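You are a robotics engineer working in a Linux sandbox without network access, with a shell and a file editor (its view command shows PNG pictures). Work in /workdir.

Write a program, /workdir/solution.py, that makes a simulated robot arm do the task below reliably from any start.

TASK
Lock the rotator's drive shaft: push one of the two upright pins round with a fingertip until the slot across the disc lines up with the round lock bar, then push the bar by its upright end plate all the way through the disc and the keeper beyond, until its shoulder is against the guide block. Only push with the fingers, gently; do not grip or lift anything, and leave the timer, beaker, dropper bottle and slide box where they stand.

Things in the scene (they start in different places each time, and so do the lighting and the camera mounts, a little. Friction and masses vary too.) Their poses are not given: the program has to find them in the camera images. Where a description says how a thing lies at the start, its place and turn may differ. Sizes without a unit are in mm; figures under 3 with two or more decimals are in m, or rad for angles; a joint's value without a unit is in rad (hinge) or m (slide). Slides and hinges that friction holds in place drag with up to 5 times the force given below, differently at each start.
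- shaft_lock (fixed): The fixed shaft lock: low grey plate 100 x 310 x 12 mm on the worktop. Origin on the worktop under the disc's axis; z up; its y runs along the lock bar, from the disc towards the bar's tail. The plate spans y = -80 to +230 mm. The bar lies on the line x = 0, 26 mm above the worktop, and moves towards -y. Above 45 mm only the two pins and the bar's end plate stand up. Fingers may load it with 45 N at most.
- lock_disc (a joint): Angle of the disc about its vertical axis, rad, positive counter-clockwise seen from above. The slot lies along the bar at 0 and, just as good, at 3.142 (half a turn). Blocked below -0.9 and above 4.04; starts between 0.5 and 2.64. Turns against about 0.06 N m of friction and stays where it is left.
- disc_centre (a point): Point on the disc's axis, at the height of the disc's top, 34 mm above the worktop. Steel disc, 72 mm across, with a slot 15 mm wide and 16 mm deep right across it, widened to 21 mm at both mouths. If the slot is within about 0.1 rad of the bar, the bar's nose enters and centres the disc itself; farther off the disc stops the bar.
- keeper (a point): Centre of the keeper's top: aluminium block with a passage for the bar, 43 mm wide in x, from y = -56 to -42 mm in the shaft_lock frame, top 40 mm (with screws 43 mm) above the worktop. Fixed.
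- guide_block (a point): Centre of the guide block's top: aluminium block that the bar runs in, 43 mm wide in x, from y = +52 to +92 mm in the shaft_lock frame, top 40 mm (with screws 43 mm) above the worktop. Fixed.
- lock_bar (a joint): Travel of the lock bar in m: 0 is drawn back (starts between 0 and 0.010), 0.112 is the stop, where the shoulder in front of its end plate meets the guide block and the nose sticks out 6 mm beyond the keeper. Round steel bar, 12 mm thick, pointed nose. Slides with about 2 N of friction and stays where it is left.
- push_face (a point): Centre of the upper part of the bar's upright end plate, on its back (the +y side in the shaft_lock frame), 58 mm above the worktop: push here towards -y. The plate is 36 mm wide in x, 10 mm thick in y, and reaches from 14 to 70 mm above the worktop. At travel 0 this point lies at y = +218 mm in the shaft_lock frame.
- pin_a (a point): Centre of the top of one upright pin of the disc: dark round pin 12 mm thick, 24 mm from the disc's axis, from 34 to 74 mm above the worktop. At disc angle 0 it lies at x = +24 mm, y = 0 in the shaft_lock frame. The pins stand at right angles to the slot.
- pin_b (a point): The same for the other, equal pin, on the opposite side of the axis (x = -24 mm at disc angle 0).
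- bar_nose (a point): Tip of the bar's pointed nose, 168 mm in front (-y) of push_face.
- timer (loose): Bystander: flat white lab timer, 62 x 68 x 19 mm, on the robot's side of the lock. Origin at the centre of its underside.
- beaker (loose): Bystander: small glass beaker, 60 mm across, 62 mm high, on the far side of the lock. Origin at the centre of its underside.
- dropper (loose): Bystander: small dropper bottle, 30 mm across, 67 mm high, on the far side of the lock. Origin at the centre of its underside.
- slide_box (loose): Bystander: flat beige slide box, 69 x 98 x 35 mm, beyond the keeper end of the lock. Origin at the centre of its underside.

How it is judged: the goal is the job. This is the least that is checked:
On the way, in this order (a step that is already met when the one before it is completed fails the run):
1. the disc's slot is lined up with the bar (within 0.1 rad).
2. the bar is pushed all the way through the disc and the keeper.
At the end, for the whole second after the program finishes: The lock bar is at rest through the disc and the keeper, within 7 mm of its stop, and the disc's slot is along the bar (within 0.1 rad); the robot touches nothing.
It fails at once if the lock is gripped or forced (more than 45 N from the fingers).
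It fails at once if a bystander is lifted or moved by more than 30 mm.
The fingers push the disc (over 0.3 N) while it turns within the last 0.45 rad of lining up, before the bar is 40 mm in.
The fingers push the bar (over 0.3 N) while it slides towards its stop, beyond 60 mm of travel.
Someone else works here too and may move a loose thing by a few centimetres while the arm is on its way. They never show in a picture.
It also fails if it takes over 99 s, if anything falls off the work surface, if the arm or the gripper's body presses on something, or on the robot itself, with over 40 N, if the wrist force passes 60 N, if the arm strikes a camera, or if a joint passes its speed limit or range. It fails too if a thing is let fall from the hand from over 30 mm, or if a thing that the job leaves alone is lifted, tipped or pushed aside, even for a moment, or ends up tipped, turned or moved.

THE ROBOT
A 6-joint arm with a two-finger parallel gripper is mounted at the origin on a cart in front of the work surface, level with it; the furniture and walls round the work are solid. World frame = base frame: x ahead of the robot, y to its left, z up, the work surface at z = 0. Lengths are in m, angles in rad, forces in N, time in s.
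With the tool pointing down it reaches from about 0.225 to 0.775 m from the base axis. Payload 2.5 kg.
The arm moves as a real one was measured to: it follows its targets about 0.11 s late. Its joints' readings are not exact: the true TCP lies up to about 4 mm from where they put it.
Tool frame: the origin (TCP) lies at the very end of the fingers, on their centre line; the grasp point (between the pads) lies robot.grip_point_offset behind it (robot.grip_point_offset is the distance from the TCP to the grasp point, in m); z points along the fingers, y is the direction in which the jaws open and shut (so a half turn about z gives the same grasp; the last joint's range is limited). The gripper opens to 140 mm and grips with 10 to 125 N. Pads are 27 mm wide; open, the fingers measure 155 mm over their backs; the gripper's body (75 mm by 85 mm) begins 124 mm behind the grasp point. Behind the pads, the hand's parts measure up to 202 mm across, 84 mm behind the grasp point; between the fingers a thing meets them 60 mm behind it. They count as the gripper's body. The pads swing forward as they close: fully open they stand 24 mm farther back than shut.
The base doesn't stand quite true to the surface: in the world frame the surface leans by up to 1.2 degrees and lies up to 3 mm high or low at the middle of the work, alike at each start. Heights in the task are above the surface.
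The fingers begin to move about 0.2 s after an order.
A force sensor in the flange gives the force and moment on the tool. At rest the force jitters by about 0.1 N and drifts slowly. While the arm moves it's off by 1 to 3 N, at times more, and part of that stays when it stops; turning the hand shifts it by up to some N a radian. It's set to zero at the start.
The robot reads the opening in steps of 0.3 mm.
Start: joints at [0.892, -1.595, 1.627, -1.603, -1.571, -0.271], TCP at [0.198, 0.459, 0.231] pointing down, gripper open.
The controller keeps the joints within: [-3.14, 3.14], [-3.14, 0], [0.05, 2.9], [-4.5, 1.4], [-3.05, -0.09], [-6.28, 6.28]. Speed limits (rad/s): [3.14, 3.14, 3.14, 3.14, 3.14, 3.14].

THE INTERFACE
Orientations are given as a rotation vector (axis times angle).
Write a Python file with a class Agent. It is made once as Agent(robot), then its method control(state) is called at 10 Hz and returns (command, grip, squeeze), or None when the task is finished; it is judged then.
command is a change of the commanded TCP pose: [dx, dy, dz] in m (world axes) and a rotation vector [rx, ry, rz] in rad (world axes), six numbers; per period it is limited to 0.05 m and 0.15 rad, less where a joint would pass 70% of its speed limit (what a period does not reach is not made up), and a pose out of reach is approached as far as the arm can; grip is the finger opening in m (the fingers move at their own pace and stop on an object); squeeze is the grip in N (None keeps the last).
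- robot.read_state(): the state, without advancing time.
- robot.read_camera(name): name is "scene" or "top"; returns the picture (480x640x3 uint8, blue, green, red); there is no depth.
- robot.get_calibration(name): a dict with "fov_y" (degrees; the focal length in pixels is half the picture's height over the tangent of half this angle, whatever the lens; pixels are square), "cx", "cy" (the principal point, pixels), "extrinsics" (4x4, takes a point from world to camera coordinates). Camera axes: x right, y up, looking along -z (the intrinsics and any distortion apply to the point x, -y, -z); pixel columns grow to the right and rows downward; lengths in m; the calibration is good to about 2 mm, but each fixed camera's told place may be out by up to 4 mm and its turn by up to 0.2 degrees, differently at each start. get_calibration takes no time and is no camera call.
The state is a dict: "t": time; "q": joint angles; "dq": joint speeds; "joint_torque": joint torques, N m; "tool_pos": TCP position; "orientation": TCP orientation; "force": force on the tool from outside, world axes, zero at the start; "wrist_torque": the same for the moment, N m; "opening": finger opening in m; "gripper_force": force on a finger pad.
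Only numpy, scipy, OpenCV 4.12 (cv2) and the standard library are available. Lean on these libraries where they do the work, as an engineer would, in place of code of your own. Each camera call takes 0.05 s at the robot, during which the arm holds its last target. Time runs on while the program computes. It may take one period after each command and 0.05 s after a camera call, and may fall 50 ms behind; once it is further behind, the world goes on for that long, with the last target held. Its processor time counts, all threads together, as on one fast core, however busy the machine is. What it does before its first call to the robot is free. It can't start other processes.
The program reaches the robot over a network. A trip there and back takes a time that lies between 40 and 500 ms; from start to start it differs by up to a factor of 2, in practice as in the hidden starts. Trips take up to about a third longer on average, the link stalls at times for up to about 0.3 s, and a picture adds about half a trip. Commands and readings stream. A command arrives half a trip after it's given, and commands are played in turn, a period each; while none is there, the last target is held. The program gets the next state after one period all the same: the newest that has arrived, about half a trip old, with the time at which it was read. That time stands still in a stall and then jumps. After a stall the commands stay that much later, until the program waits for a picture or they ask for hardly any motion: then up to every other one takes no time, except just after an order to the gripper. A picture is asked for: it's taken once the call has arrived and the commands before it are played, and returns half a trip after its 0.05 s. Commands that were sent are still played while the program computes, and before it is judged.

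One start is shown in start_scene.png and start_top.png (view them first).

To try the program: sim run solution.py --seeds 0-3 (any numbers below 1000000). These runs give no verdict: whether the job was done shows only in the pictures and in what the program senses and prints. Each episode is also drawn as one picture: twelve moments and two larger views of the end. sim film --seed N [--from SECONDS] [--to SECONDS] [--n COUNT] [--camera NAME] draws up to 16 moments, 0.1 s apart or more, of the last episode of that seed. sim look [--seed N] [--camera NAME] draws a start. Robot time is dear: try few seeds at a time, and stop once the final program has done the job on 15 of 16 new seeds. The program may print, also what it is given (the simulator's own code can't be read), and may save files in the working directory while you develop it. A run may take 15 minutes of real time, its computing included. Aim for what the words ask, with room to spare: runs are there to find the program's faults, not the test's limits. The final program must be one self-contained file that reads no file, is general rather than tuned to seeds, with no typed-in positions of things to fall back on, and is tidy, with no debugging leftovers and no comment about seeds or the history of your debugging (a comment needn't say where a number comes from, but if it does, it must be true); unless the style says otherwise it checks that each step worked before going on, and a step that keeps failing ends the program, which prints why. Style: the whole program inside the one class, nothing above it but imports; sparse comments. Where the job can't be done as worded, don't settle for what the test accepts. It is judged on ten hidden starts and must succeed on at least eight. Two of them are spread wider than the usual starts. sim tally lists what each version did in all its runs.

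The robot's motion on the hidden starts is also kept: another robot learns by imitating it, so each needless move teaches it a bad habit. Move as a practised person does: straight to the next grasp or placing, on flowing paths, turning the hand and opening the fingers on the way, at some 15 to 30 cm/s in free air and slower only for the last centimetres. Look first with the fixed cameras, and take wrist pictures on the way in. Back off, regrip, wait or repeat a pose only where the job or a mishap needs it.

View /workdir/start_scene.png

View /workdir/start_top.png

```bash
cd /workdir; ls -la; sim --help; sim run --help; sim look --help; sim film --help; nproc; python3 -V
```

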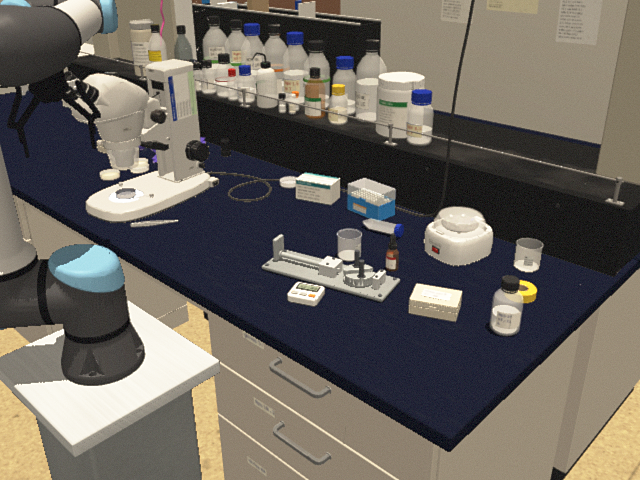

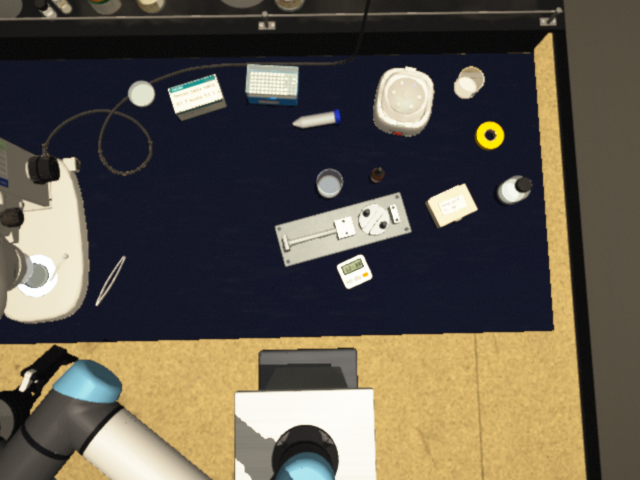

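```text
total 972
drwxr-xr-x  3 agent agent   4096 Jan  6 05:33 .
drwxr-xr-x 23 root  root    4096 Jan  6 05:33 ..
drwxr-xr-x  2 agent agent   4096 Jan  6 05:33 pics
-rw-r--r--  1 agent agent 567466 Jan  1  1970 start_scene.png
-rw-r--r--  1 agent agent 412001 Jan  1  1970 start_top.png
usage: sim [-h] {run,look,film,tally} ...

positional arguments:
  {run,look,film,tally}

options:
  -h, --help            show this help message and exit
usage: sim run [-h] [--seeds SEEDS] [--film] program

positional arguments:
  program

options:
  -h, --help     show this help message and exit
  --seeds SEEDS
  --film
usage: sim look [-h] [--seed SEED] [--camera CAMERA]

options:
  -h, --help       show this help message and exit
  --seed SEED
  --camera CAMERA
usage: sim film [-h] [--seed SEED] [--from START] [--to STOP] [--n N]
                [--camera CAMERA]

options:
  -h, --help       show this help message and exit
  --seed SEED
  --from START
  --to STOP
  --n N
  --camera CAMERA
4
Python 3.13.15
```

```bash
cd /workdir; for s in 0 1 2; do sim look --seed $s --camera top; done; ls pics; python3 -c "
import cv2,numpy as np
a=cv2.imread('start_top.png')[160:300,260:440];b=cv2.imread('start_scene.png')[200:340,245:425]
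cv2.imwrite('z.png',np.vstack([cv2.resize(x,None,fx=6,fy=6,interpolation=cv2.INTER_CUBIC) for x in (a,b)]))"; sim tally
```

View /workdir/z.png

```text
picture: /workdir/pics/look_1.png
picture: /workdir/pics/look_2.png
picture: /workdir/pics/look_3.png
look_1.png
look_2.png
look_3.png
no runs yet
```

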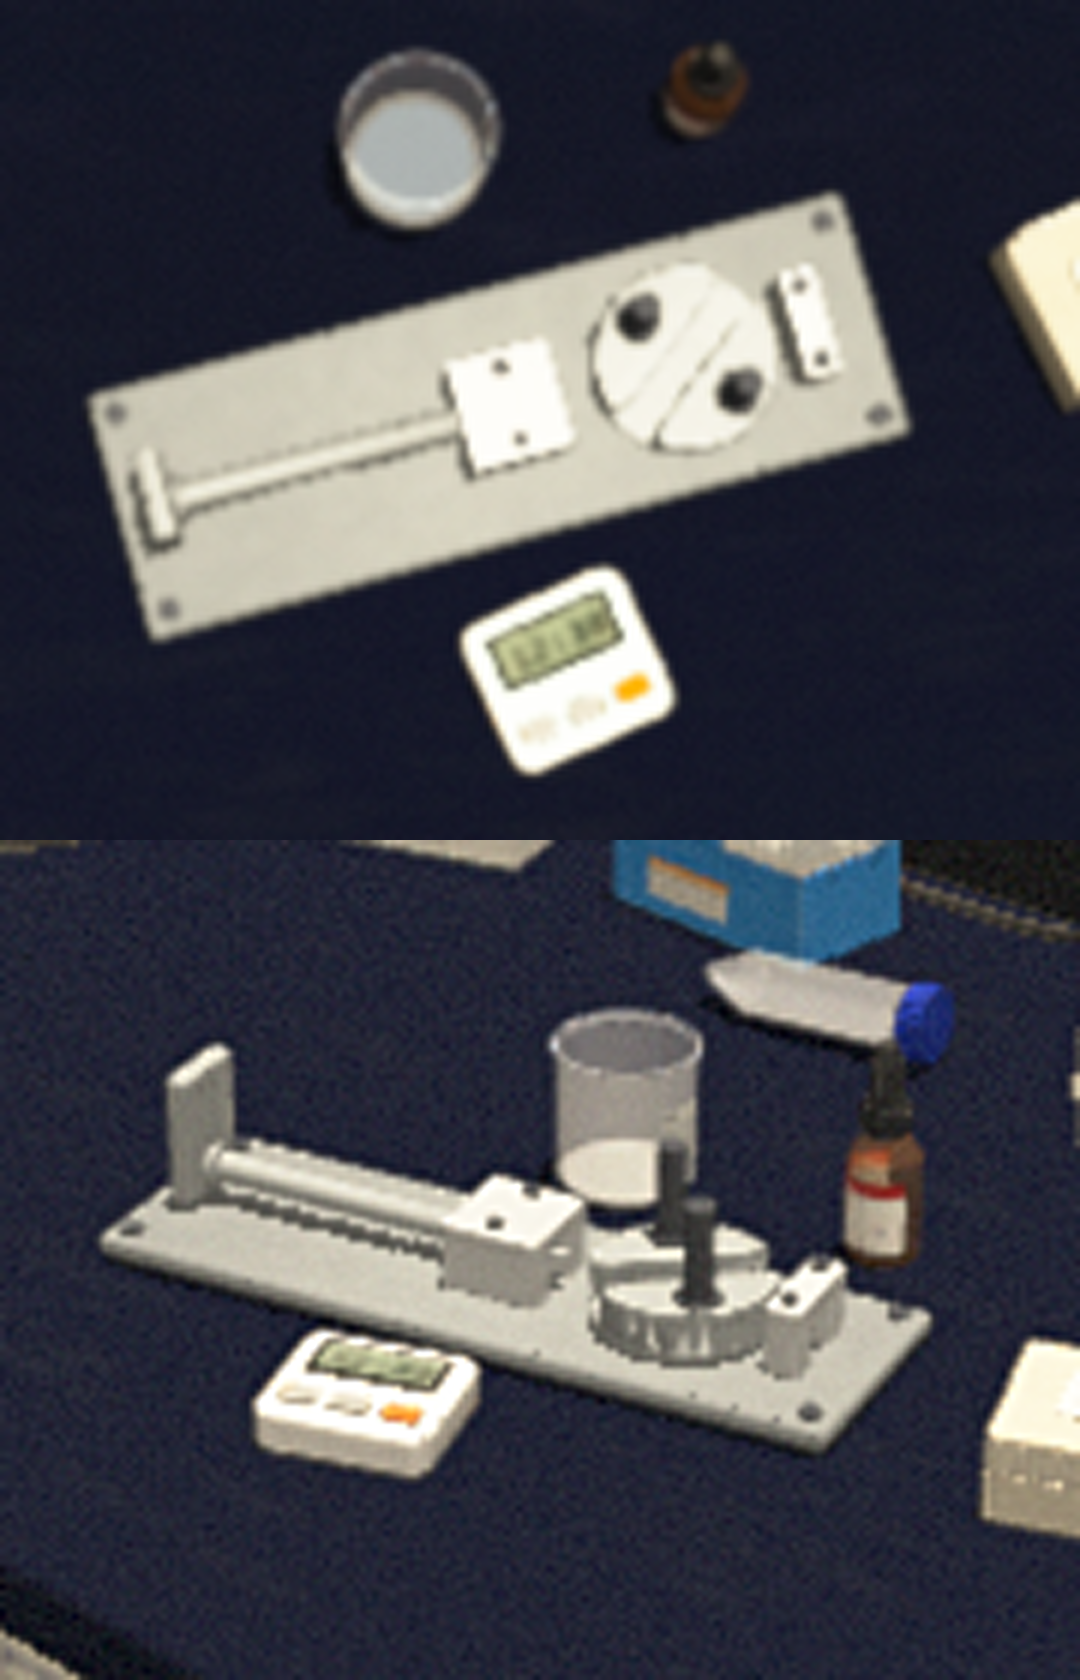

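```bash
cd /workdir; mkdir -p data; cat > cap.py <<'E'
import numpy as np, cv2, pickle, glob
class Agent:
    def __init__(s, robot):
        s.r=robot
    def control(s, st):
        r=s.r
        d={'st':st,'gpo':r.grip_point_offset}
        for n in ('top','scene'):
            d[n]=r.read_camera(n); d[n+'_cal']=r.get_calibration(n)
        k=len(glob.glob('/workdir/data/cap*.pkl'))
        pickle.dump(d,open(f'/workdir/data/cap{k}.pkl','wb'))
        if k<2: print(st,d['gpo'],d['top_cal'],d['scene_cal'],r.read_state()['t'],[a for a in dir(r) if a[0]!='_'])
        return None
E
time sim run cap.py --seeds 0-7; ls data pics
```

```text
seed 0: ran (2.66 s)
  peaks (forces smoothed over 0.04 s; joint_speed as a share of its limit): {'wrist_N': 0.02, 'joint_speed': 0.0}
seed 1: ran (2.58 s)
  peaks (forces smoothed over 0.04 s; joint_speed as a share of its limit): {'wrist_N': 0.02, 'joint_speed': 0.0}
  printed:
    {'t': 0.0, 'q': array([ 0.891696, -1.5945  ,  1.6272  , -1.6035  , -1.5708  , -0.271296]), 'dq': array([-1.77808826e-04,  5.35834214e-05, -1.22187194e-03,  6.97098794e-04,
            1.50282290e-04,  6.95700816e-04]), 'joint_torque': array([-1.62460046e-01, -2.24777560e+01, -2.37142591e+01, -2.65155449e+00,
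           -1.31504950e-02,  6.11358685e-03]), 'tool_pos': array([0.19829465, 0.45900729, 0.23119886]), 'orientation': array([2.62524438e+00, 1.72559597e+00, 7.25571463e-06]), 'force': array([0., 0., 0.]), 'wrist_torque': array([0.00772348, 0.00514869, 0.00291029]), 'gripper_force': 0.0, 'opening': 0.140007} 0.0188 {'fov_y': 45.01102271502169, 'cx': 323.842436419875, 'cy': 219.95807236469204, 'extrinsics': array([[-1.92984608e-02, -9.99811338e-01, -2.20400764e-03,
            -2.72815152e-02],
           [ 9.95813716e-01, -1.94181964e-02,  8.93195200e-02,
            -5.19904185e-01],
           [-8.93454667e-02, -4.71051785e-04,  9.96000585e-01,
            -1.33223737e+00],
           [ 0.00000000e+00,  0.00000000e+00,  0.00000000e+00,
             1.00000000e+00]])} {'fov_y': 40.47495825625121, 'cx': 312.4020310984195, 'cy': 233.60820725946354, 'extrinsics': array([[ 0.68952473, -0.72414439, -0.01305944, -0.39813466],
           [ 0.32880415,  0.29691687,  0.8965089 , -0.23572908],
           [-0.64532432, -0.62245905,  0.4428332 , -1.20178722],
           [ 0.        ,  0.        ,  0.        ,  1.        ]])} 1.0583 ['IKError', 'get_calibration', 'grip_point_offset', 'read_camera', 'read_state']
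seed 2: ran (2.39 s)
  peaks (forces smoothed over 0.04 s; joint_speed as a share of its limit): {'wrist_N': 0.02, 'joint_speed': 0.0}
  printed:
    {'t': 0.0, 'q': array([ 0.891708, -1.5945  ,  1.6272  , -1.6035  , -1.5708  , -0.271296]), 'dq': array([-0.00025186, -0.00031717, -0.00033716,  0.00093607, -0.00013745,
           -0.00025908]), 'joint_torque': array([-1.63860946e-01, -2.24835464e+01, -2.37177670e+01, -2.65266098e+00,
           -1.98133629e-02, -4.73544956e-03]), 'tool_pos': array([0.19828914, 0.45900966, 0.23119886]), 'orientation': array([2.62523402e+00, 1.72561172e+00, 7.25573703e-06]), 'force': array([0., 0., 0.]), 'wrist_torque': array([-0.00011856,  0.00112205,  0.00084613]), 'gripper_force': 0.0, 'opening': 0.140007} 0.0188 {'fov_y': 45.01102271502169, 'cx': 323.842436419875, 'cy': 219.95807236469204, 'extrinsics': array([[-0.02902248, -0.99948151, -0.0139432 , -0.01413735],
           [ 0.99355929, -0.03037344,  0.10916683, -0.5345663 ],
           [-0.10953373, -0.0106851 ,  0.99392565, -1.34999382],
           [ 0.        ,  0.        ,  0.        ,  1.        ]])} {'fov_y': 40.47495825625121, 'cx': 312.4020310984195, 'cy': 233.60820725946354, 'extrinsics': array([[ 0.69253154, -0.72136402, -0.00583267, -0.40036821],
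           [ 0.32696238,  0.30666619,  0.89389678, -0.2180952 ],
           [-0.64303629, -0.62095877,  0.44823491, -1.2306964 ],
           [ 0.        ,  0.        ,  0.        ,  1.        ]])} 0.925 ['IKError', 'get_calibration', 'grip_point_offset', 'read_camera', 'read_state']
seed 3: ran (2.56 s)
  peaks (forces smoothed over 0.04 s; joint_speed as a share of its limit): {'wrist_N': 0.02, 'joint_speed': 0.0}
seed 4: ran (2.48 s)
  peaks (forces smoothed over 0.04 s; joint_speed as a share of its limit): {'wrist_N': 0.02, 'joint_speed': 0.0}
seed 5: ran (2.61 s)
  peaks (forces smoothed over 0.04 s; joint_speed as a share of its limit): {'wrist_N': 0.02, 'joint_speed': 0.0}
seed 6: ran (2.48 s)
  peaks (forces smoothed over 0.04 s; joint_speed as a share of its limit): {'wrist_N': 0.02, 'joint_speed': 0.0}
seed 7: ran (2.79 s)
  peaks (forces smoothed over 0.04 s; joint_speed as a share of its limit): {'wrist_N': 0.02, 'joint_speed': 0.0}
8 run
data:
cap0.pkl
cap1.pkl
cap2.pkl
cap3.pkl
cap4.pkl
cap5.pkl
cap6.pkl
cap7.pkl

pics:
look_1.png
look_2.png
look_3.png

real	0m8.411s
user	0m0.022s
sys	0m0.005s
```

```bash
cd /workdir; cat > m.py <<'E'
import pickle,cv2,numpy as np
D=[pickle.load(open(f'data/cap{k}.pkl','rb')) for k in range(8)]
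for n,(a,b,c,d) in (('top',(100,340,200,520)),('scene',(170,380,210,490))):
    ims=[cv2.resize(x[n][a:b,c:d],None,fx=2,fy=2,interpolation=cv2.INTER_CUBIC) for x in D]; ims.append(ims[0]*0)
    cv2.imwrite(f'z{n}.png',np.vstack([np.hstack(ims[i:i+3]) for i in (0,3,6)]))
for x in D:
    print([np.linalg.inv(x[n+'_cal']['extrinsics'])[:3,3].round(3) for n in ('top','scene')], x['top_cal'].keys())
E
python3 m.py
```

View /workdir/ztop.png

View /workdir/zscene.png

```text
[array([ 0.383, -0.045,  1.4  ]), array([-0.443, -0.986,  0.744])] dict_keys(['fov_y', 'cx', 'cy', 'extrinsics'])
[array([ 0.398, -0.038,  1.373]), array([-0.424, -0.966,  0.738])] dict_keys(['fov_y', 'cx', 'cy', 'extrinsics'])
[array([ 0.396, -0.027,  1.376]), array([-0.439, -0.984,  0.734])] dict_keys(['fov_y', 'cx', 'cy', 'extrinsics'])
[array([ 0.398, -0.045,  1.395]), array([-0.434, -0.975,  0.748])] dict_keys(['fov_y', 'cx', 'cy', 'extrinsics'])
[array([ 0.4  , -0.039,  1.371]), array([-0.427, -0.964,  0.758])] dict_keys(['fov_y', 'cx', 'cy', 'extrinsics'])
[array([ 0.374, -0.039,  1.4  ]), array([-0.433, -0.958,  0.736])] dict_keys(['fov_y', 'cx', 'cy', 'extrinsics'])
[array([ 0.383, -0.058,  1.4  ]), array([-0.421, -0.958,  0.759])] dict_keys(['fov_y', 'cx', 'cy', 'extrinsics'])
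[array([ 0.4  , -0.028,  1.37 ]), array([-0.452, -0.979,  0.732])] dict_keys(['fov_y', 'cx', 'cy', 'extrinsics'])
```

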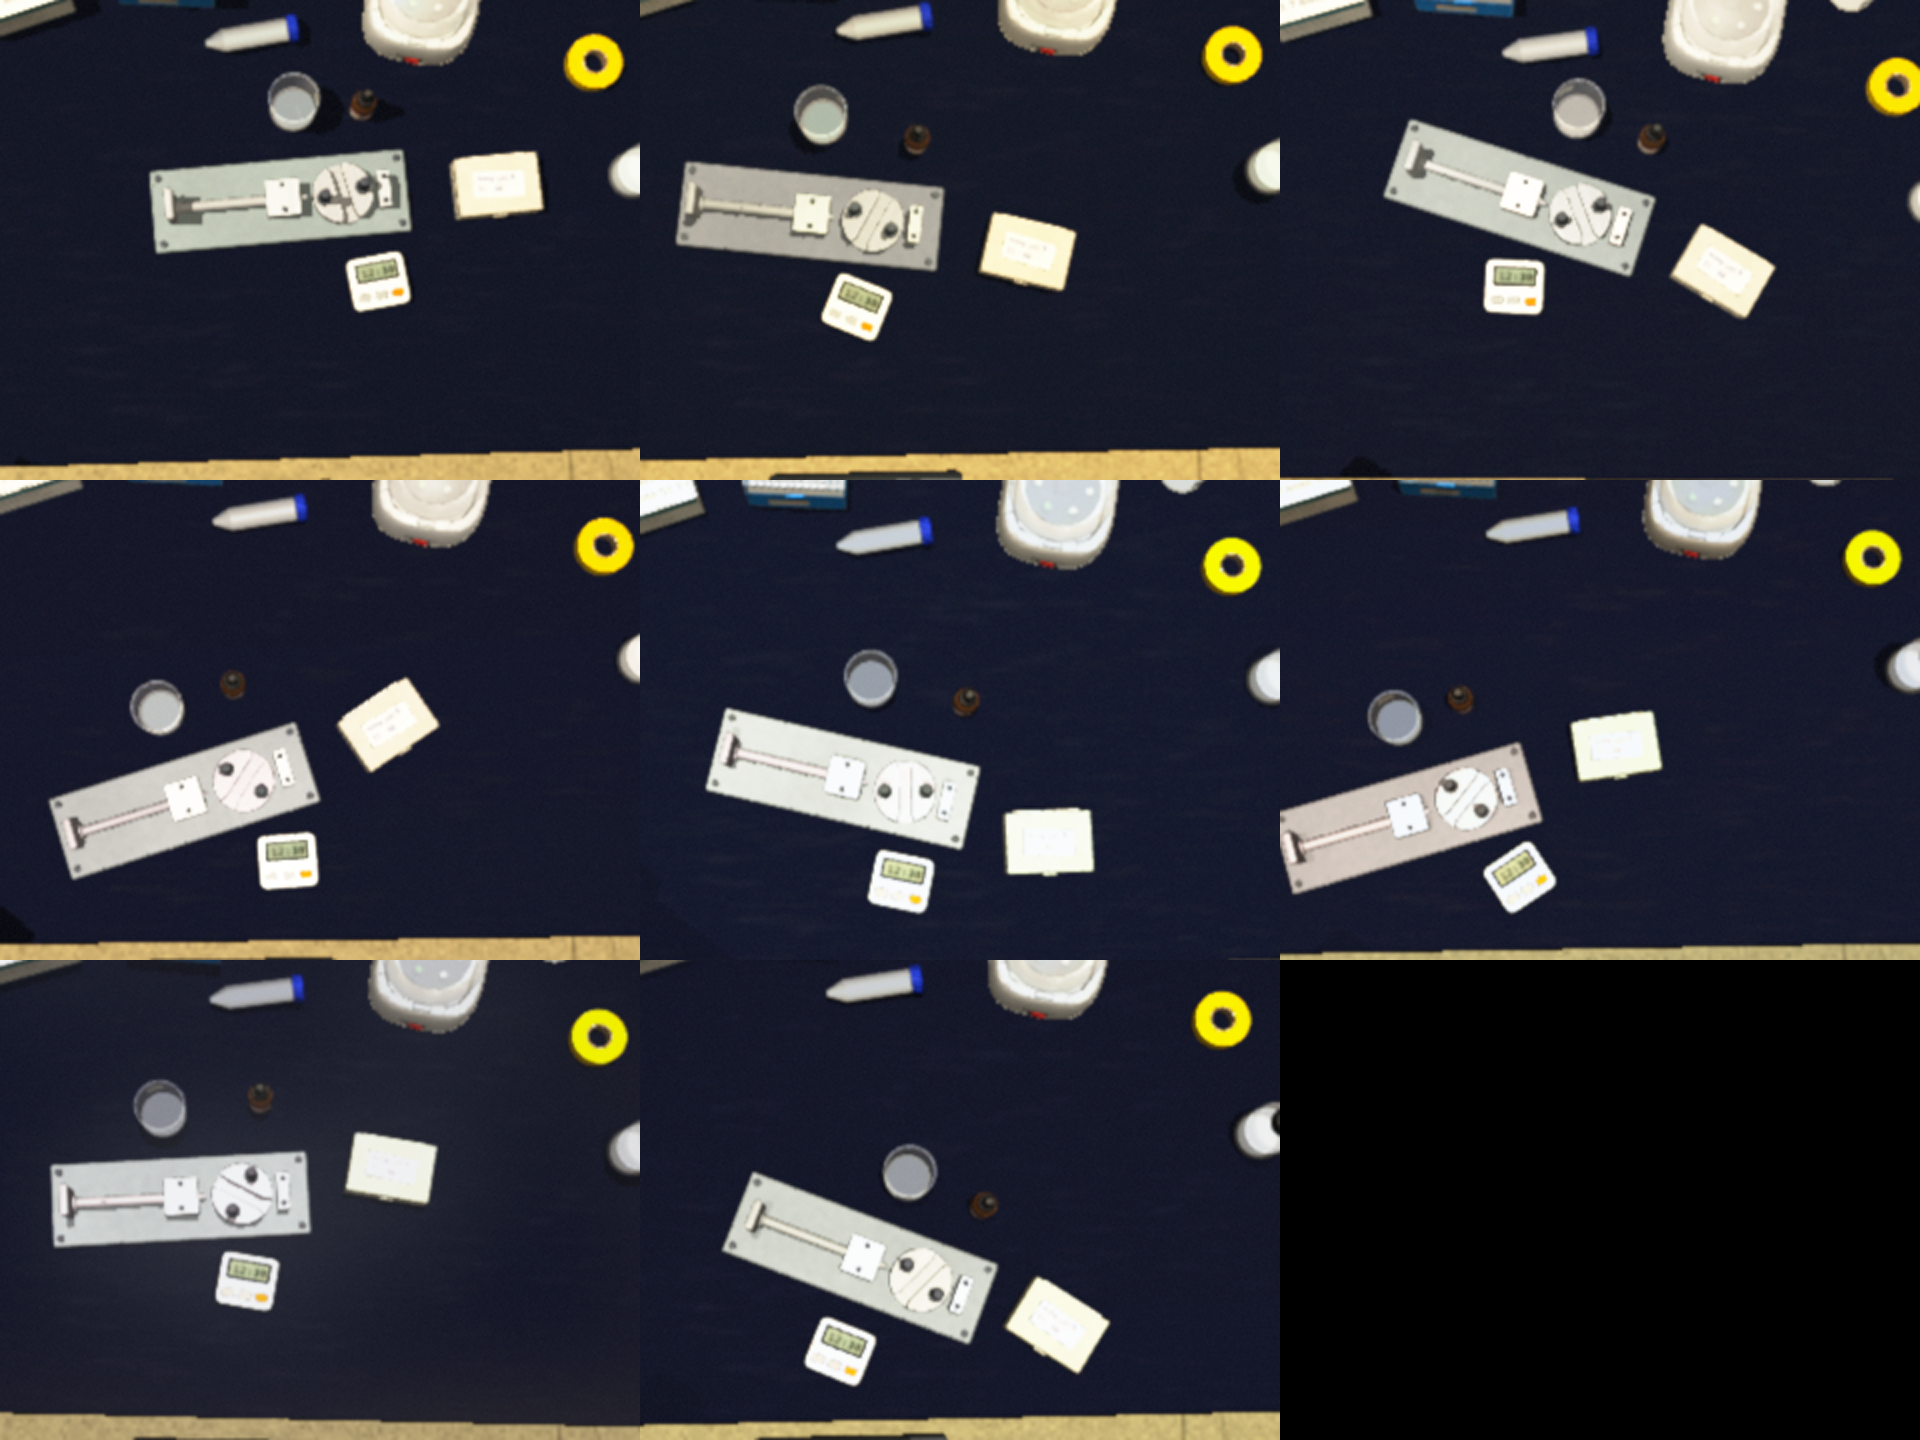

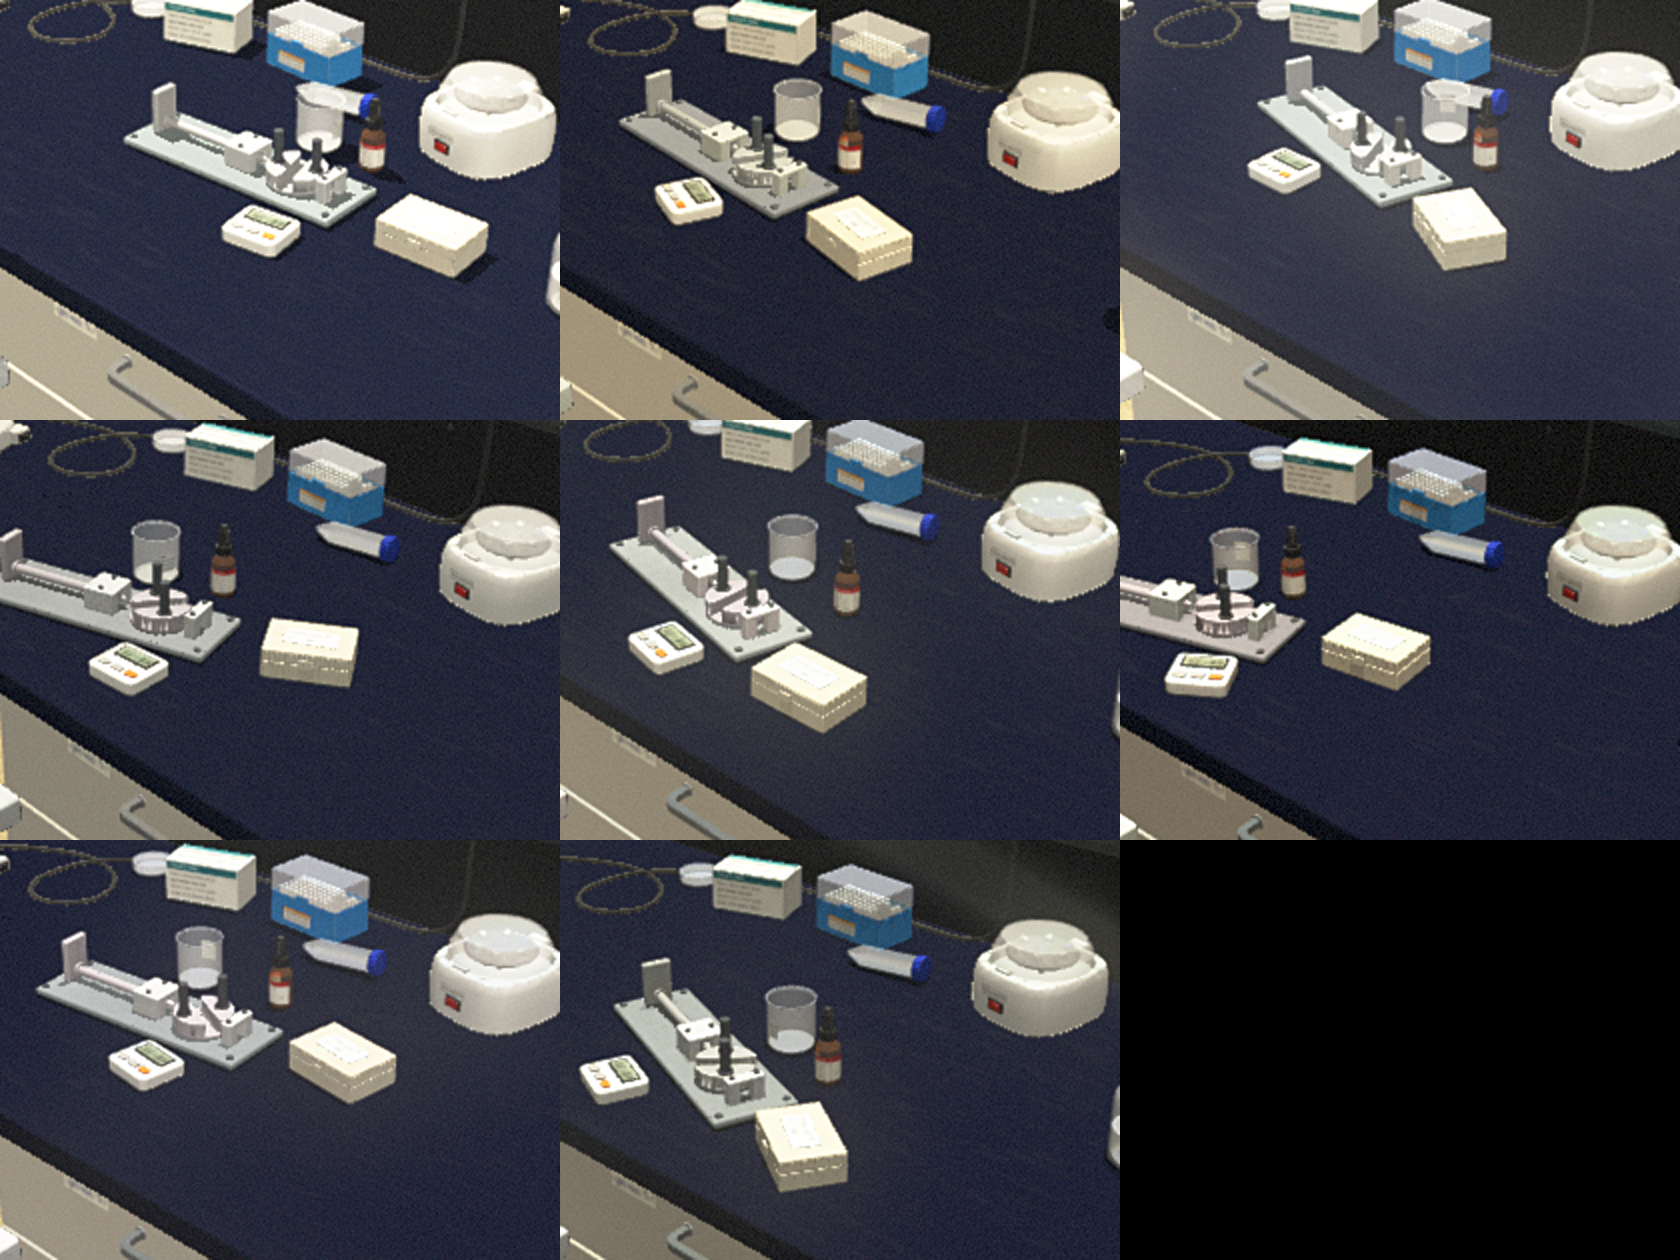

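```bash
cd /workdir; cat > per.py <<'E'
import pickle,cv2,numpy as np,time
from scipy.ndimage import map_coordinates
from scipy.optimize import least_squares
def project(cal,p):
    E=cal['extrinsics']; c=np.asarray(p)@E[:3,:3].T+E[:3,3]; f=240/np.tan(np.radians(cal['fov_y'])/2)
    return np.stack([cal['cx']-f*c[...,0]/c[...,2],cal['cy']+f*c[...,1]/c[...,2]],-1)
def sample(g,cal,p):
    uv=project(cal,p); return map_coordinates(g,[uv[...,1],uv[...,0]],order=1,mode='nearest')
def W(pose,p):
    c,s=np.cos(pose[2]),np.sin(pose[2]); return np.asarray(p)@np.array([[c,s,0],[-s,c,0],[0,0,1]])+[pose[0],pose[1],0]
def grid(x,y,z):
    X,Y=np.meshgrid(x,y,indexing='ij'); return np.stack([X,Y,np.full_like(X,z)],-1)
def coarse(g,cal):
    st=.005; xs=np.arange(.1,1.0,st); ys=np.arange(-.55,.55,st)
    v=sample(g,cal,grid(xs,ys,.012)); m=(v>80).astype(np.float32)
    t=grid(*[np.arange(-36,37)*st]*2,0.); best=(-1,)
    for a in np.arange(-np.pi/2,np.pi/2,.06):
        l=W((0,0,-a),t); d=np.maximum(abs(l[...,0])-.05,abs(l[...,1])-.155)
        i=d<0; o=(d>0)&(d<.015); k=(i/i.sum()-o/o.sum()).astype(np.float32)
        _,sc,_,(j,i)=cv2.minMaxLoc(cv2.filter2D(m,-1,k))
        if sc>best[0]: best=(sc,xs[i],ys[j],a)
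    return best
def edges(g,cal,pose,reach):
    e=[((s*.05,y,.012),(s,0,0)) for s in(-1,1) for y in np.linspace(-.145,.145,60)]+[((x,s*.155,.012),(0,s,0)) for s in(-1,1) for x in np.linspace(-.043,.043,24)]
    p,n=np.array(e).transpose(1,0,2); d=np.linspace(-reach,reach,41)
    pr=sample(g,cal,W(pose,p[:,None]+d[:,None]*n[:,None]))
    gr=np.maximum(pr[:,:-1]-pr[:,1:],0)**2
    off=gr@((d[1:]+d[:-1])/2)/(gr.sum(1)+1e-6)
    A=np.c_[n[:,:2],p[:,0]*n[:,1]-p[:,1]*n[:,0],abs(n[:,:2])]
    r=least_squares(lambda x:(A@x-off)*1e3,np.zeros(5),loss='cauchy',f_scale=.7,x_scale=1e-3)
    return np.r_[W(pose,[*r.x[:2],0])[:2],pose[2]+r.x[2]],r.x[3:]*1e3,np.median(abs(r.fun))
if __name__=='__main__':
  D=[pickle.load(open(f'data/cap{k}.pkl','rb')) for k in range(8)]; ims=[]
  for d in D:
    g=d['top'][...,1].astype(np.float32); cal=d['top_cal']; t=time.process_time()
    sc,*pose=coarse(g,cal)
    for r in(.012,.006,.005): pose,gr,res=edges(g,cal,pose,r)
    print(round(sc,2),pose.round(4),gr.round(2),round(res,2),time.process_time()-t)
    pose[:2]=W(pose,[0,-.075,0])[:2]
    row=[]
    for n in('top','scene'):
        c=d[n+'_cal']; uv=project(c,W(pose,[0,0,.04])).round().astype(int); o=uv-[40,30]
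        im=cv2.resize(d[n][o[1]:o[1]+60,o[0]:o[0]+80],None,fx=6,fy=6,interpolation=cv2.INTER_NEAREST)
        a=np.linspace(0,6.28,40)
        for P in(np.c_[.036*np.cos(a),.036*np.sin(a),.034+0*a],[[-.05,.05,.012],[-.05,-.08,.012],[.05,-.08,.012],[.05,.05,.012]]):
            cv2.polylines(im,[((project(c,W(pose,P))-o+.5)*6).astype(np.int32)],False,(0,0,255))
        row.append(im)
    ims.append(np.hstack(row))
  cv2.imwrite('z.png',np.vstack([np.hstack(ims[i:i+2]) for i in(0,2,4,6)]))
E
python3 per.py
```

View /workdir/z.png

```text
0.91 [ 0.5832 -0.0689  0.0583] [-0.18 -0.47] 0.21 0.10687008099999995
0.93 [ 0.5517  0.0547 -0.1214] [-0.41 -0.66] 0.18 0.100991088
0.95 [ 0.6049 -0.0059 -0.3117] [-0.16 -0.43] 0.1 0.10025659899999995
0.93 [0.4387 0.0495 0.2924] [-0.37 -0.44] 0.08 0.10002274899999986
0.9 [ 0.4924  0.0154 -0.2598] [-0.3  -0.79] 0.11 0.10000382900000004
0.91 [0.4297 0.1143 0.2656] [-0.44 -0.73] 0.13 0.10161291900000013
0.88 [0.5318 0.0438 0.0762] [-0.44 -0.48] 0.15 0.10518264999999993
0.9 [ 0.4626 -0.0197 -0.378 ] [-0.41 -0.6 ] 0.09 0.10286065
```

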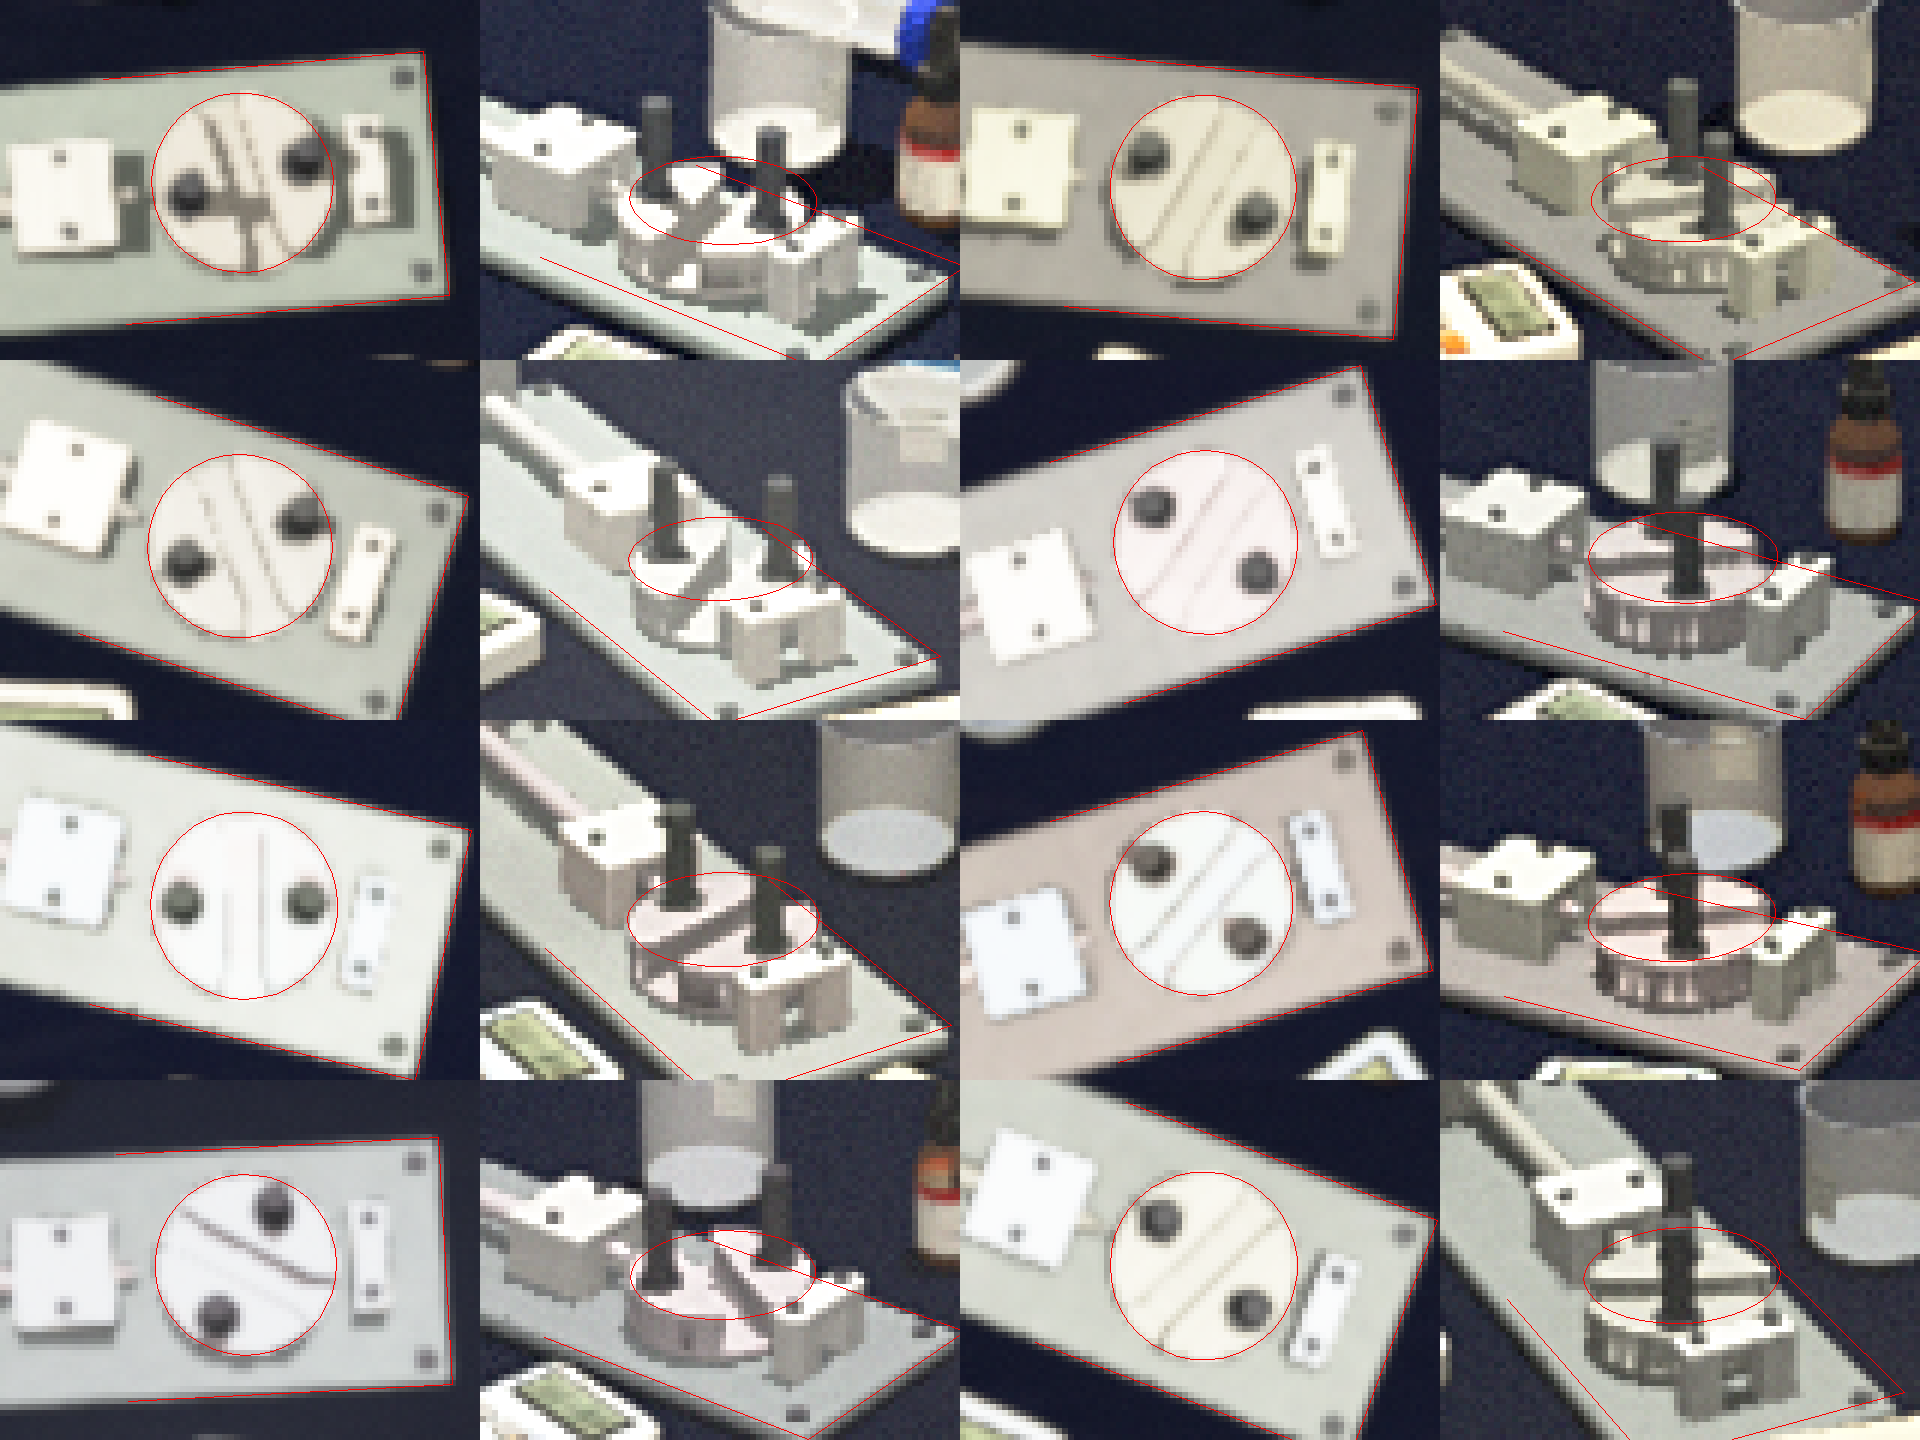

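```bash
cd /workdir; cat > solution.py <<'E'
import cv2
import numpy as np
from scipy.ndimage import map_coordinates
from scipy.optimize import least_squares, minimize
from scipy.spatial.transform import Rotation


class Agent:
    """Turns the disc by its near pin, then pushes the bar home, with the back of the shut fingers.

    A hand pose is (x, y, z, turn, lean) in the lock's frame. The hand leans towards the
    robot, in the plane of the pushing face, so that the top camera can watch the far pin.
    """

    PERIOD = 0.1
    PIN_ORBIT, PIN_RADIUS, FINGER = 0.024, 0.006, 0.0075
    FACE_START, FACE_HOME = 0.218, 0.106
    PIN_Z, BAR_Z, CLEAR_Z = 0.059, 0.052, 0.105
    STANDOFF = 0.015
    LAST_TURN = 0.35
    ALIGNED = 0.04
    FAST, DOWN, BAR_SPEED, PIN_SPEED, CREEP = 0.27, 0.10, 0.06, 0.03, 0.002
    MAX_FORCE = 30.0

    class Failure(Exception):
        pass

    def __init__(self, robot):
        self.robot = robot
        self.steps = self.job()

    def control(self, state):
        self.state = state
        try:
            return next(self.steps, None)
        except self.Failure as why:
            print("Stopped:", why)
            return None

    def job(self):
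        angle = self.find_lock()
        self.take_up_hand(angle)
        yield from self.align_disc(angle)
        yield from self.push_bar()

    # Seeing

    @staticmethod
    def place(frame, points):
        c, s = np.cos(frame[2]), np.sin(frame[2])
        return np.asarray(points) @ [[c, s, 0], [-s, c, 0], [0, 0, 1]] + [frame[0], frame[1], 0]

    @staticmethod
    def grid(xs, ys, z):
        x, y = np.meshgrid(xs, ys, indexing="ij")
        return np.stack([x, y, np.full_like(x, z)], -1)

    def look(self):
        self.picture = cv2.cvtColor(self.robot.read_camera("top"), cv2.COLOR_BGR2GRAY).astype(np.float32)
        self.camera = self.robot.get_calibration("top")
        self.state = self.robot.read_state()

    def brightness(self, points):
        to_camera = np.asarray(self.camera["extrinsics"])
        p = points @ to_camera[:3, :3].T + to_camera[:3, 3]
        focal = len(self.picture) / 2 / np.tan(np.radians(self.camera["fov_y"]) / 2)
        col = self.camera["cx"] - focal * p[..., 0] / p[..., 2]
        row = self.camera["cy"] + focal * p[..., 1] / p[..., 2]
        return map_coordinates(self.picture, [row, col], order=1, mode="nearest")

    def match_plate(self):
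        """Rough frame of the plate's middle: a bright rectangle with dark worktop round it."""
        step = 0.005
        xs, ys = np.arange(0.15, 0.9, step), np.arange(-0.55, 0.55, step)
        view = self.brightness(self.grid(xs, ys, 0.012))
        bright = (view > np.percentile(view, 25) + 45).astype(np.float32)
        span = np.arange(-36, 37) * step
        window = self.grid(span, span, 0.0)
        matches = []
        for yaw in np.arange(-np.pi / 2, np.pi / 2, 0.06):
            outside = (abs(self.place((0, 0, -yaw), window)[..., :2]) - [0.05, 0.155]).max(-1)
            plate, rim = outside < 0, (outside > 0) & (outside < 0.015)
            fit = cv2.filter2D(bright, -1, plate / plate.sum() - rim / rim.sum())
            _, score, _, (j, i) = cv2.minMaxLoc(fit)
            matches.append((score, xs[i], ys[j], yaw))
        score, *frame = max(matches)
        return score, frame

    def fit_edges(self, frame, reach):
        sides = [((s * 0.05, y, 0.012), (s, 0, 0)) for s in (-1, 1) for y in np.linspace(-0.145, 0.145, 60)]
        ends = [((x, s * 0.155, 0.012), (0, s, 0)) for s in (-1, 1) for x in np.linspace(-0.043, 0.043, 24)]
        point, normal = np.array(sides + ends).transpose(1, 0, 2)
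        across = np.linspace(-reach, reach, 41)
        profile = self.brightness(self.place(frame, point[:, None] + across[:, None] * normal[:, None]))
        drop = np.maximum(-np.diff(profile), 0) ** 2
        offset = drop @ (across[1:] + across[:-1]) / 2 / (drop.sum(1) + 1e-6)
        model = np.c_[normal[:, :2], np.cross(point, normal)[:, 2], abs(normal[:, :2])]
        fit = least_squares(lambda v: model @ v - offset * 1e3, np.zeros(5), loss="cauchy", f_scale=0.7)
        dx, dy, turn = fit.x[:3] / 1e3
        return np.r_[self.place(frame, [dx, dy, 0])[:2], frame[2] + turn]

    def pin_contrast(self, frame, angles, side, shift=(0, 0)):
        """How much darker than its surround a pin is, at each disc angle; side +1 is the far pin."""
        around = np.linspace(0, 2 * np.pi, 24, endpoint=False)
        ring = np.c_[np.cos(around), np.sin(around), 0 * around]
        angles = np.atleast_1d(angles)
        orbit = side * self.PIN_ORBIT
        centres = np.c_[orbit * np.cos(angles) + shift[0], orbit * np.sin(angles) + shift[1], 0 * angles + 0.046]
        radii = np.array([0.0045, 0.006, 0.0095, 0.011])
        points = centres[:, None, None] + radii[:, None, None] * ring
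        level = np.log(self.brightness(self.place(frame, points)) + 10)
        return level[:, 2:].mean((1, 2)) - level[:, :2].mean((1, 2))

    def find_lock(self):
        """Sets the lock's frame and returns the disc's angle from the nearer lined-up position."""
        for _ in range(3):
            self.look()
            score, middle = self.match_plate()
            for reach in (0.012, 0.006, 0.005):
                middle = self.fit_edges(middle, reach)
            angles = np.arange(-np.pi / 2, np.pi / 2, 0.03)
            options = []
            for yaw in (middle[2], middle[2] + np.pi):
                frame = np.r_[self.place((*middle[:2], yaw), [0, -0.075, 0])[:2], yaw]
                both = np.minimum(self.pin_contrast(frame, angles, 1), self.pin_contrast(frame, angles, -1))
                options.append((both.max(), angles[both.argmax()], frame))
            contrast, angle, self.frame = max(options, key=lambda option: option[0])
            if score > 0.6 and contrast > 0.2:
                break
        else:
            raise self.Failure("the lock is not to be seen")
        start = np.array([angle, 0, 0])
        fit = minimize(lambda v: -sum(self.pin_contrast(self.frame, v[0], s, v[1:] * self.PIN_ORBIT)[0] for s in (1, -1)),
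                       start, method="Nelder-Mead",
                       options={"initial_simplex": np.vstack([start, start + 0.03 * np.eye(3)]), "xatol": 2e-3})
        self.pin_shift = fit.x[1:] * self.PIN_ORBIT
        return fit.x[0]

    def read_disc(self):
        angles = np.arange(-1.0, 1.0, 0.004)
        for _ in range(3):
            self.look()
            contrast = self.pin_contrast(self.frame, angles, 1, self.pin_shift)
            if contrast.max() > 0.15:
                return angles[contrast.argmax()]
        raise self.Failure("the far pin is not to be seen")

    # Moving

    def take_up_hand(self, angle):
        to_lock = Rotation.from_euler("z", -self.frame[2])
        self.position = np.array(self.state["tool_pos"])
        self.rotation = Rotation.from_rotvec(self.state["orientation"])
        jaws = (to_lock * self.rotation).apply([0, 1, 0])
        turn = np.arctan2(-jaws[0], jaws[1])
        half_turns = np.round((turn - self.face_turn(angle)) / np.pi)
        self.upright = Rotation.from_euler("yz", [np.pi, half_turns * np.pi])
        self.pose = np.r_[self.tip(), turn - half_turns * np.pi, 0]
        eye = to_lock.apply(np.linalg.inv(self.camera["extrinsics"])[:3, 3] - [*self.frame[:2], 0])
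        self.lean = np.arctan2(-eye[0], eye[2]) + 0.17

    def tip(self):
        return self.place((0, 0, -self.frame[2]), self.state["tool_pos"] - np.r_[self.frame[:2], 0])

    def command(self, pose):
        position = self.place(self.frame, pose[:3])
        rotation = Rotation.from_euler("yz", [-pose[4], pose[3] + self.frame[2]]) * self.upright
        change = np.r_[position - self.position, (rotation * self.rotation.inv()).as_rotvec()]
        self.pose, self.position, self.rotation = np.array(pose), position, rotation
        return change, 0.0, 25.0

    def move(self, legs, blend=0.5):
        """Runs through (pose, speed) legs with blended corners and a soft start and stop."""
        poses = np.array([self.pose] + [pose for pose, _ in legs])
        change = np.diff(poses, axis=0)
        spans = np.maximum(np.linalg.norm(change[:, :3], axis=1) / [speed for _, speed in legs],
                           np.linalg.norm(change[:, 3:], axis=1) / 0.9)
        knots = np.r_[0, np.cumsum(spans)]
        lags = np.linspace(0, blend, 21)
        weights = np.hanning(21) / np.hanning(21).sum()
        for t in np.arange(self.PERIOD, knots[-1] + blend + self.PERIOD, self.PERIOD):
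            yield self.command([np.interp(t - lags, knots, axis) @ weights for axis in poses.T])

    # The job

    def face_turn(self, angle):
        """The face follows the pin round, but is square to the bar for the last of the turn."""
        return np.sign(angle) * max(abs(angle) - self.LAST_TURN, 0)

    def behind_pin(self, angle, way, gap=0.0, z=PIN_Z):
        """Hand pose behind the near pin, which is to be pushed towards way * y."""
        turn = self.face_turn(angle)
        pin = -self.PIN_ORBIT * np.array([np.cos(angle), np.sin(angle)])
        back = self.PIN_RADIUS + self.FINGER + gap
        tip = self.place((*pin, turn), [0.008 * np.tan(self.lean), -way * back, z])
        return np.r_[tip, turn, self.lean]

    def align_disc(self, angle):
        way = np.sign(angle)
        legs = [(self.behind_pin(angle, way, self.STANDOFF, self.CLEAR_Z + 0.01), self.FAST),
                (self.behind_pin(angle, way, self.STANDOFF), self.DOWN)]
        legs += [(self.behind_pin(a, way), self.PIN_SPEED) for a in np.linspace(angle, way * self.LAST_TURN, 12)]
        yield from self.move(legs)
        for _ in range(5):
            angle = self.read_disc()
            if way * angle < self.ALIGNED:
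                break
            yield from self.move([(self.pose + [0, self.PIN_ORBIT * np.sin(angle), 0, 0, 0], self.PIN_SPEED)], 0.4)
        if abs(angle) > 0.06:
            raise self.Failure("the disc does not line up")
        self.way = way
        self.slip = self.tip()[1] - self.behind_pin(angle, way)[1]

    def push_bar(self):
        def at(y, z):
            return np.array([0, y + self.FINGER + self.slip, z, 0, self.lean])
        off = self.pose - [0, self.way * 0.008, 0, 0, 0]
        up = np.r_[off[:2], self.CLEAR_Z, off[3:]]
        behind = self.FACE_START + self.STANDOFF
        yield from self.move([(off, 0.04), (up, 0.15), (at(behind, self.CLEAR_Z), self.FAST), (at(behind, self.BAR_Z), self.DOWN),
                              (at(self.FACE_HOME + 0.005, self.BAR_Z), self.BAR_SPEED)])
        for _ in range(50):
            if np.linalg.norm(self.state["force"]) > 18:
                break
            yield self.command(self.pose - [0, self.CREEP * self.PERIOD, 0, 0, 0])
        yield from self.move([(at(self.FACE_HOME + 0.015, self.BAR_Z), 0.06), (at(self.FACE_HOME + 0.025, self.CLEAR_Z), 0.15)], 0.3)
        self.look()
E
cat > mkdev.sh <<'E'
cp solution.py dev.py; cat >> dev.py <<'X'

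import pickle
Base = Agent
class Agent(Base):
    log = None
    def control(self, state):
        if self.log is None: self.log = {'rows': [], 'pics': []}; self.notes=[]
        out = Base.control(self, state)
        L = self.log
        if hasattr(self, 'pose'):
            L['rows'].append(np.r_[state['t'], self.pose, self.place((0,0,-self.frame[2]), state['tool_pos']-np.r_[self.frame[:2],0]), self.place((0,0,-self.frame[2]), state['force']), state['opening'], state['gripper_force'], state['q']])
        if out is None:
            for k in ('frame','pin_shift','slip','lean','camera','way'): L[k] = getattr(self, k, None)
            name = '%d_%d' % (self.frame[0]*1e3, self.frame[1]*1e3)
            pickle.dump(L, open('/workdir/data/run_%s.pkl' % name, 'wb'))
            print(name, 'yaw %.2f' % self.frame[2], self.notes, 'slip', np.round(1e3*(L['slip'] or 0),1), 'shift', (self.pin_shift*1e3).round(2))
        return out
    def look(self):
        Base.look(self); self.log['pics'].append((len(self.log['rows']), self.picture.astype(np.uint8)))
    def find_lock(self):
        a = Base.find_lock(self); self.notes.append(round(float(a),3)); return a
    def read_disc(self,*x):
        a = Base.read_disc(self,*x); self.notes.append(round(float(a),3)); return a
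X
E
cat > off.py <<'E'
import pickle,numpy as np,time
from solution import Agent
np.set_printoptions(precision=3,suppress=True,linewidth=200)
for k in range(8):
    d=pickle.load(open(f'data/cap{k}.pkl','rb'))
    class R:
        read_camera=lambda s,n:d[n]; get_calibration=lambda s,n:d[n+'_cal']; read_state=lambda s:d['st']
    a=Agent(R()); t=time.process_time(); an=a.find_lock(); t=time.process_time()-t
    A=np.arange(an-.3,an+.3,.002); c=[a.pin_contrast(a.frame,A,s,a.pin_shift) for s in(1,-1)]
    a.take_up_hand(an); ch=a.command(a.pose)[0]
    print(a.frame,round(an,3),a.pin_shift*1e3,np.array([A[x.argmax()]-an for x in c]),np.array([x.max() for x in c]),round(t,2),a.pose,round(a.lean,2),abs(ch).max().round(4))
E
python3 off.py
```

```text
[ 0.588 -0.144  0.058] -1.364 [-0.461 -0.886] [0. 0.] [0.66  0.772] 0.14 [-0.353  0.624  0.231 -2.037  0.   ] 0.31 0.0
[ 0.543 -0.02  -0.121] 1.157 [-0.88   0.257] [0. 0.] [0.65  0.668] 0.13 [-0.4    0.434  0.231  1.284  0.   ] 0.27 0.0
[ 0.582 -0.077 -0.312] -0.895 [ 0.28  -1.049] [ 0.    -0.002] [0.69  0.794] 0.13 [-0.53   0.393  0.231 -1.667  0.   ] 0.31 0.0
[ 0.46  -0.022  0.292] 0.7 [-0.13  -0.449] [0.    0.002] [0.756 0.716] 0.13 [-0.112  0.536  0.231  0.871  0.   ] 0.22 0.0
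[ 0.473 -0.057 -0.26 ] -1.341 [-0.013  0.01 ] [0.    0.002] [0.698 0.707] 0.13 [-0.398  0.428  0.231 -1.719  0.   ] 0.22 0.0
[0.449 0.042 0.266] 0.619 [ 0.119 -0.111] [0. 0.] [0.707 0.706] 0.13 [-0.133  0.468  0.231  0.897  0.   ] 0.24 0.0
[ 0.538 -0.031  0.076] -0.531 [-1.    -0.418] [0. 0.] [0.751 0.697] 0.13 [-0.301  0.514  0.231  1.087  0.   ] 0.28 0.0
[ 0.435 -0.089 -0.378] 1.143 [-0.271  0.211] [ 0.    -0.002] [0.766 0.776] 0.13 [-0.422  0.422  0.231  1.541  0.   ] 0.21 0.0
```

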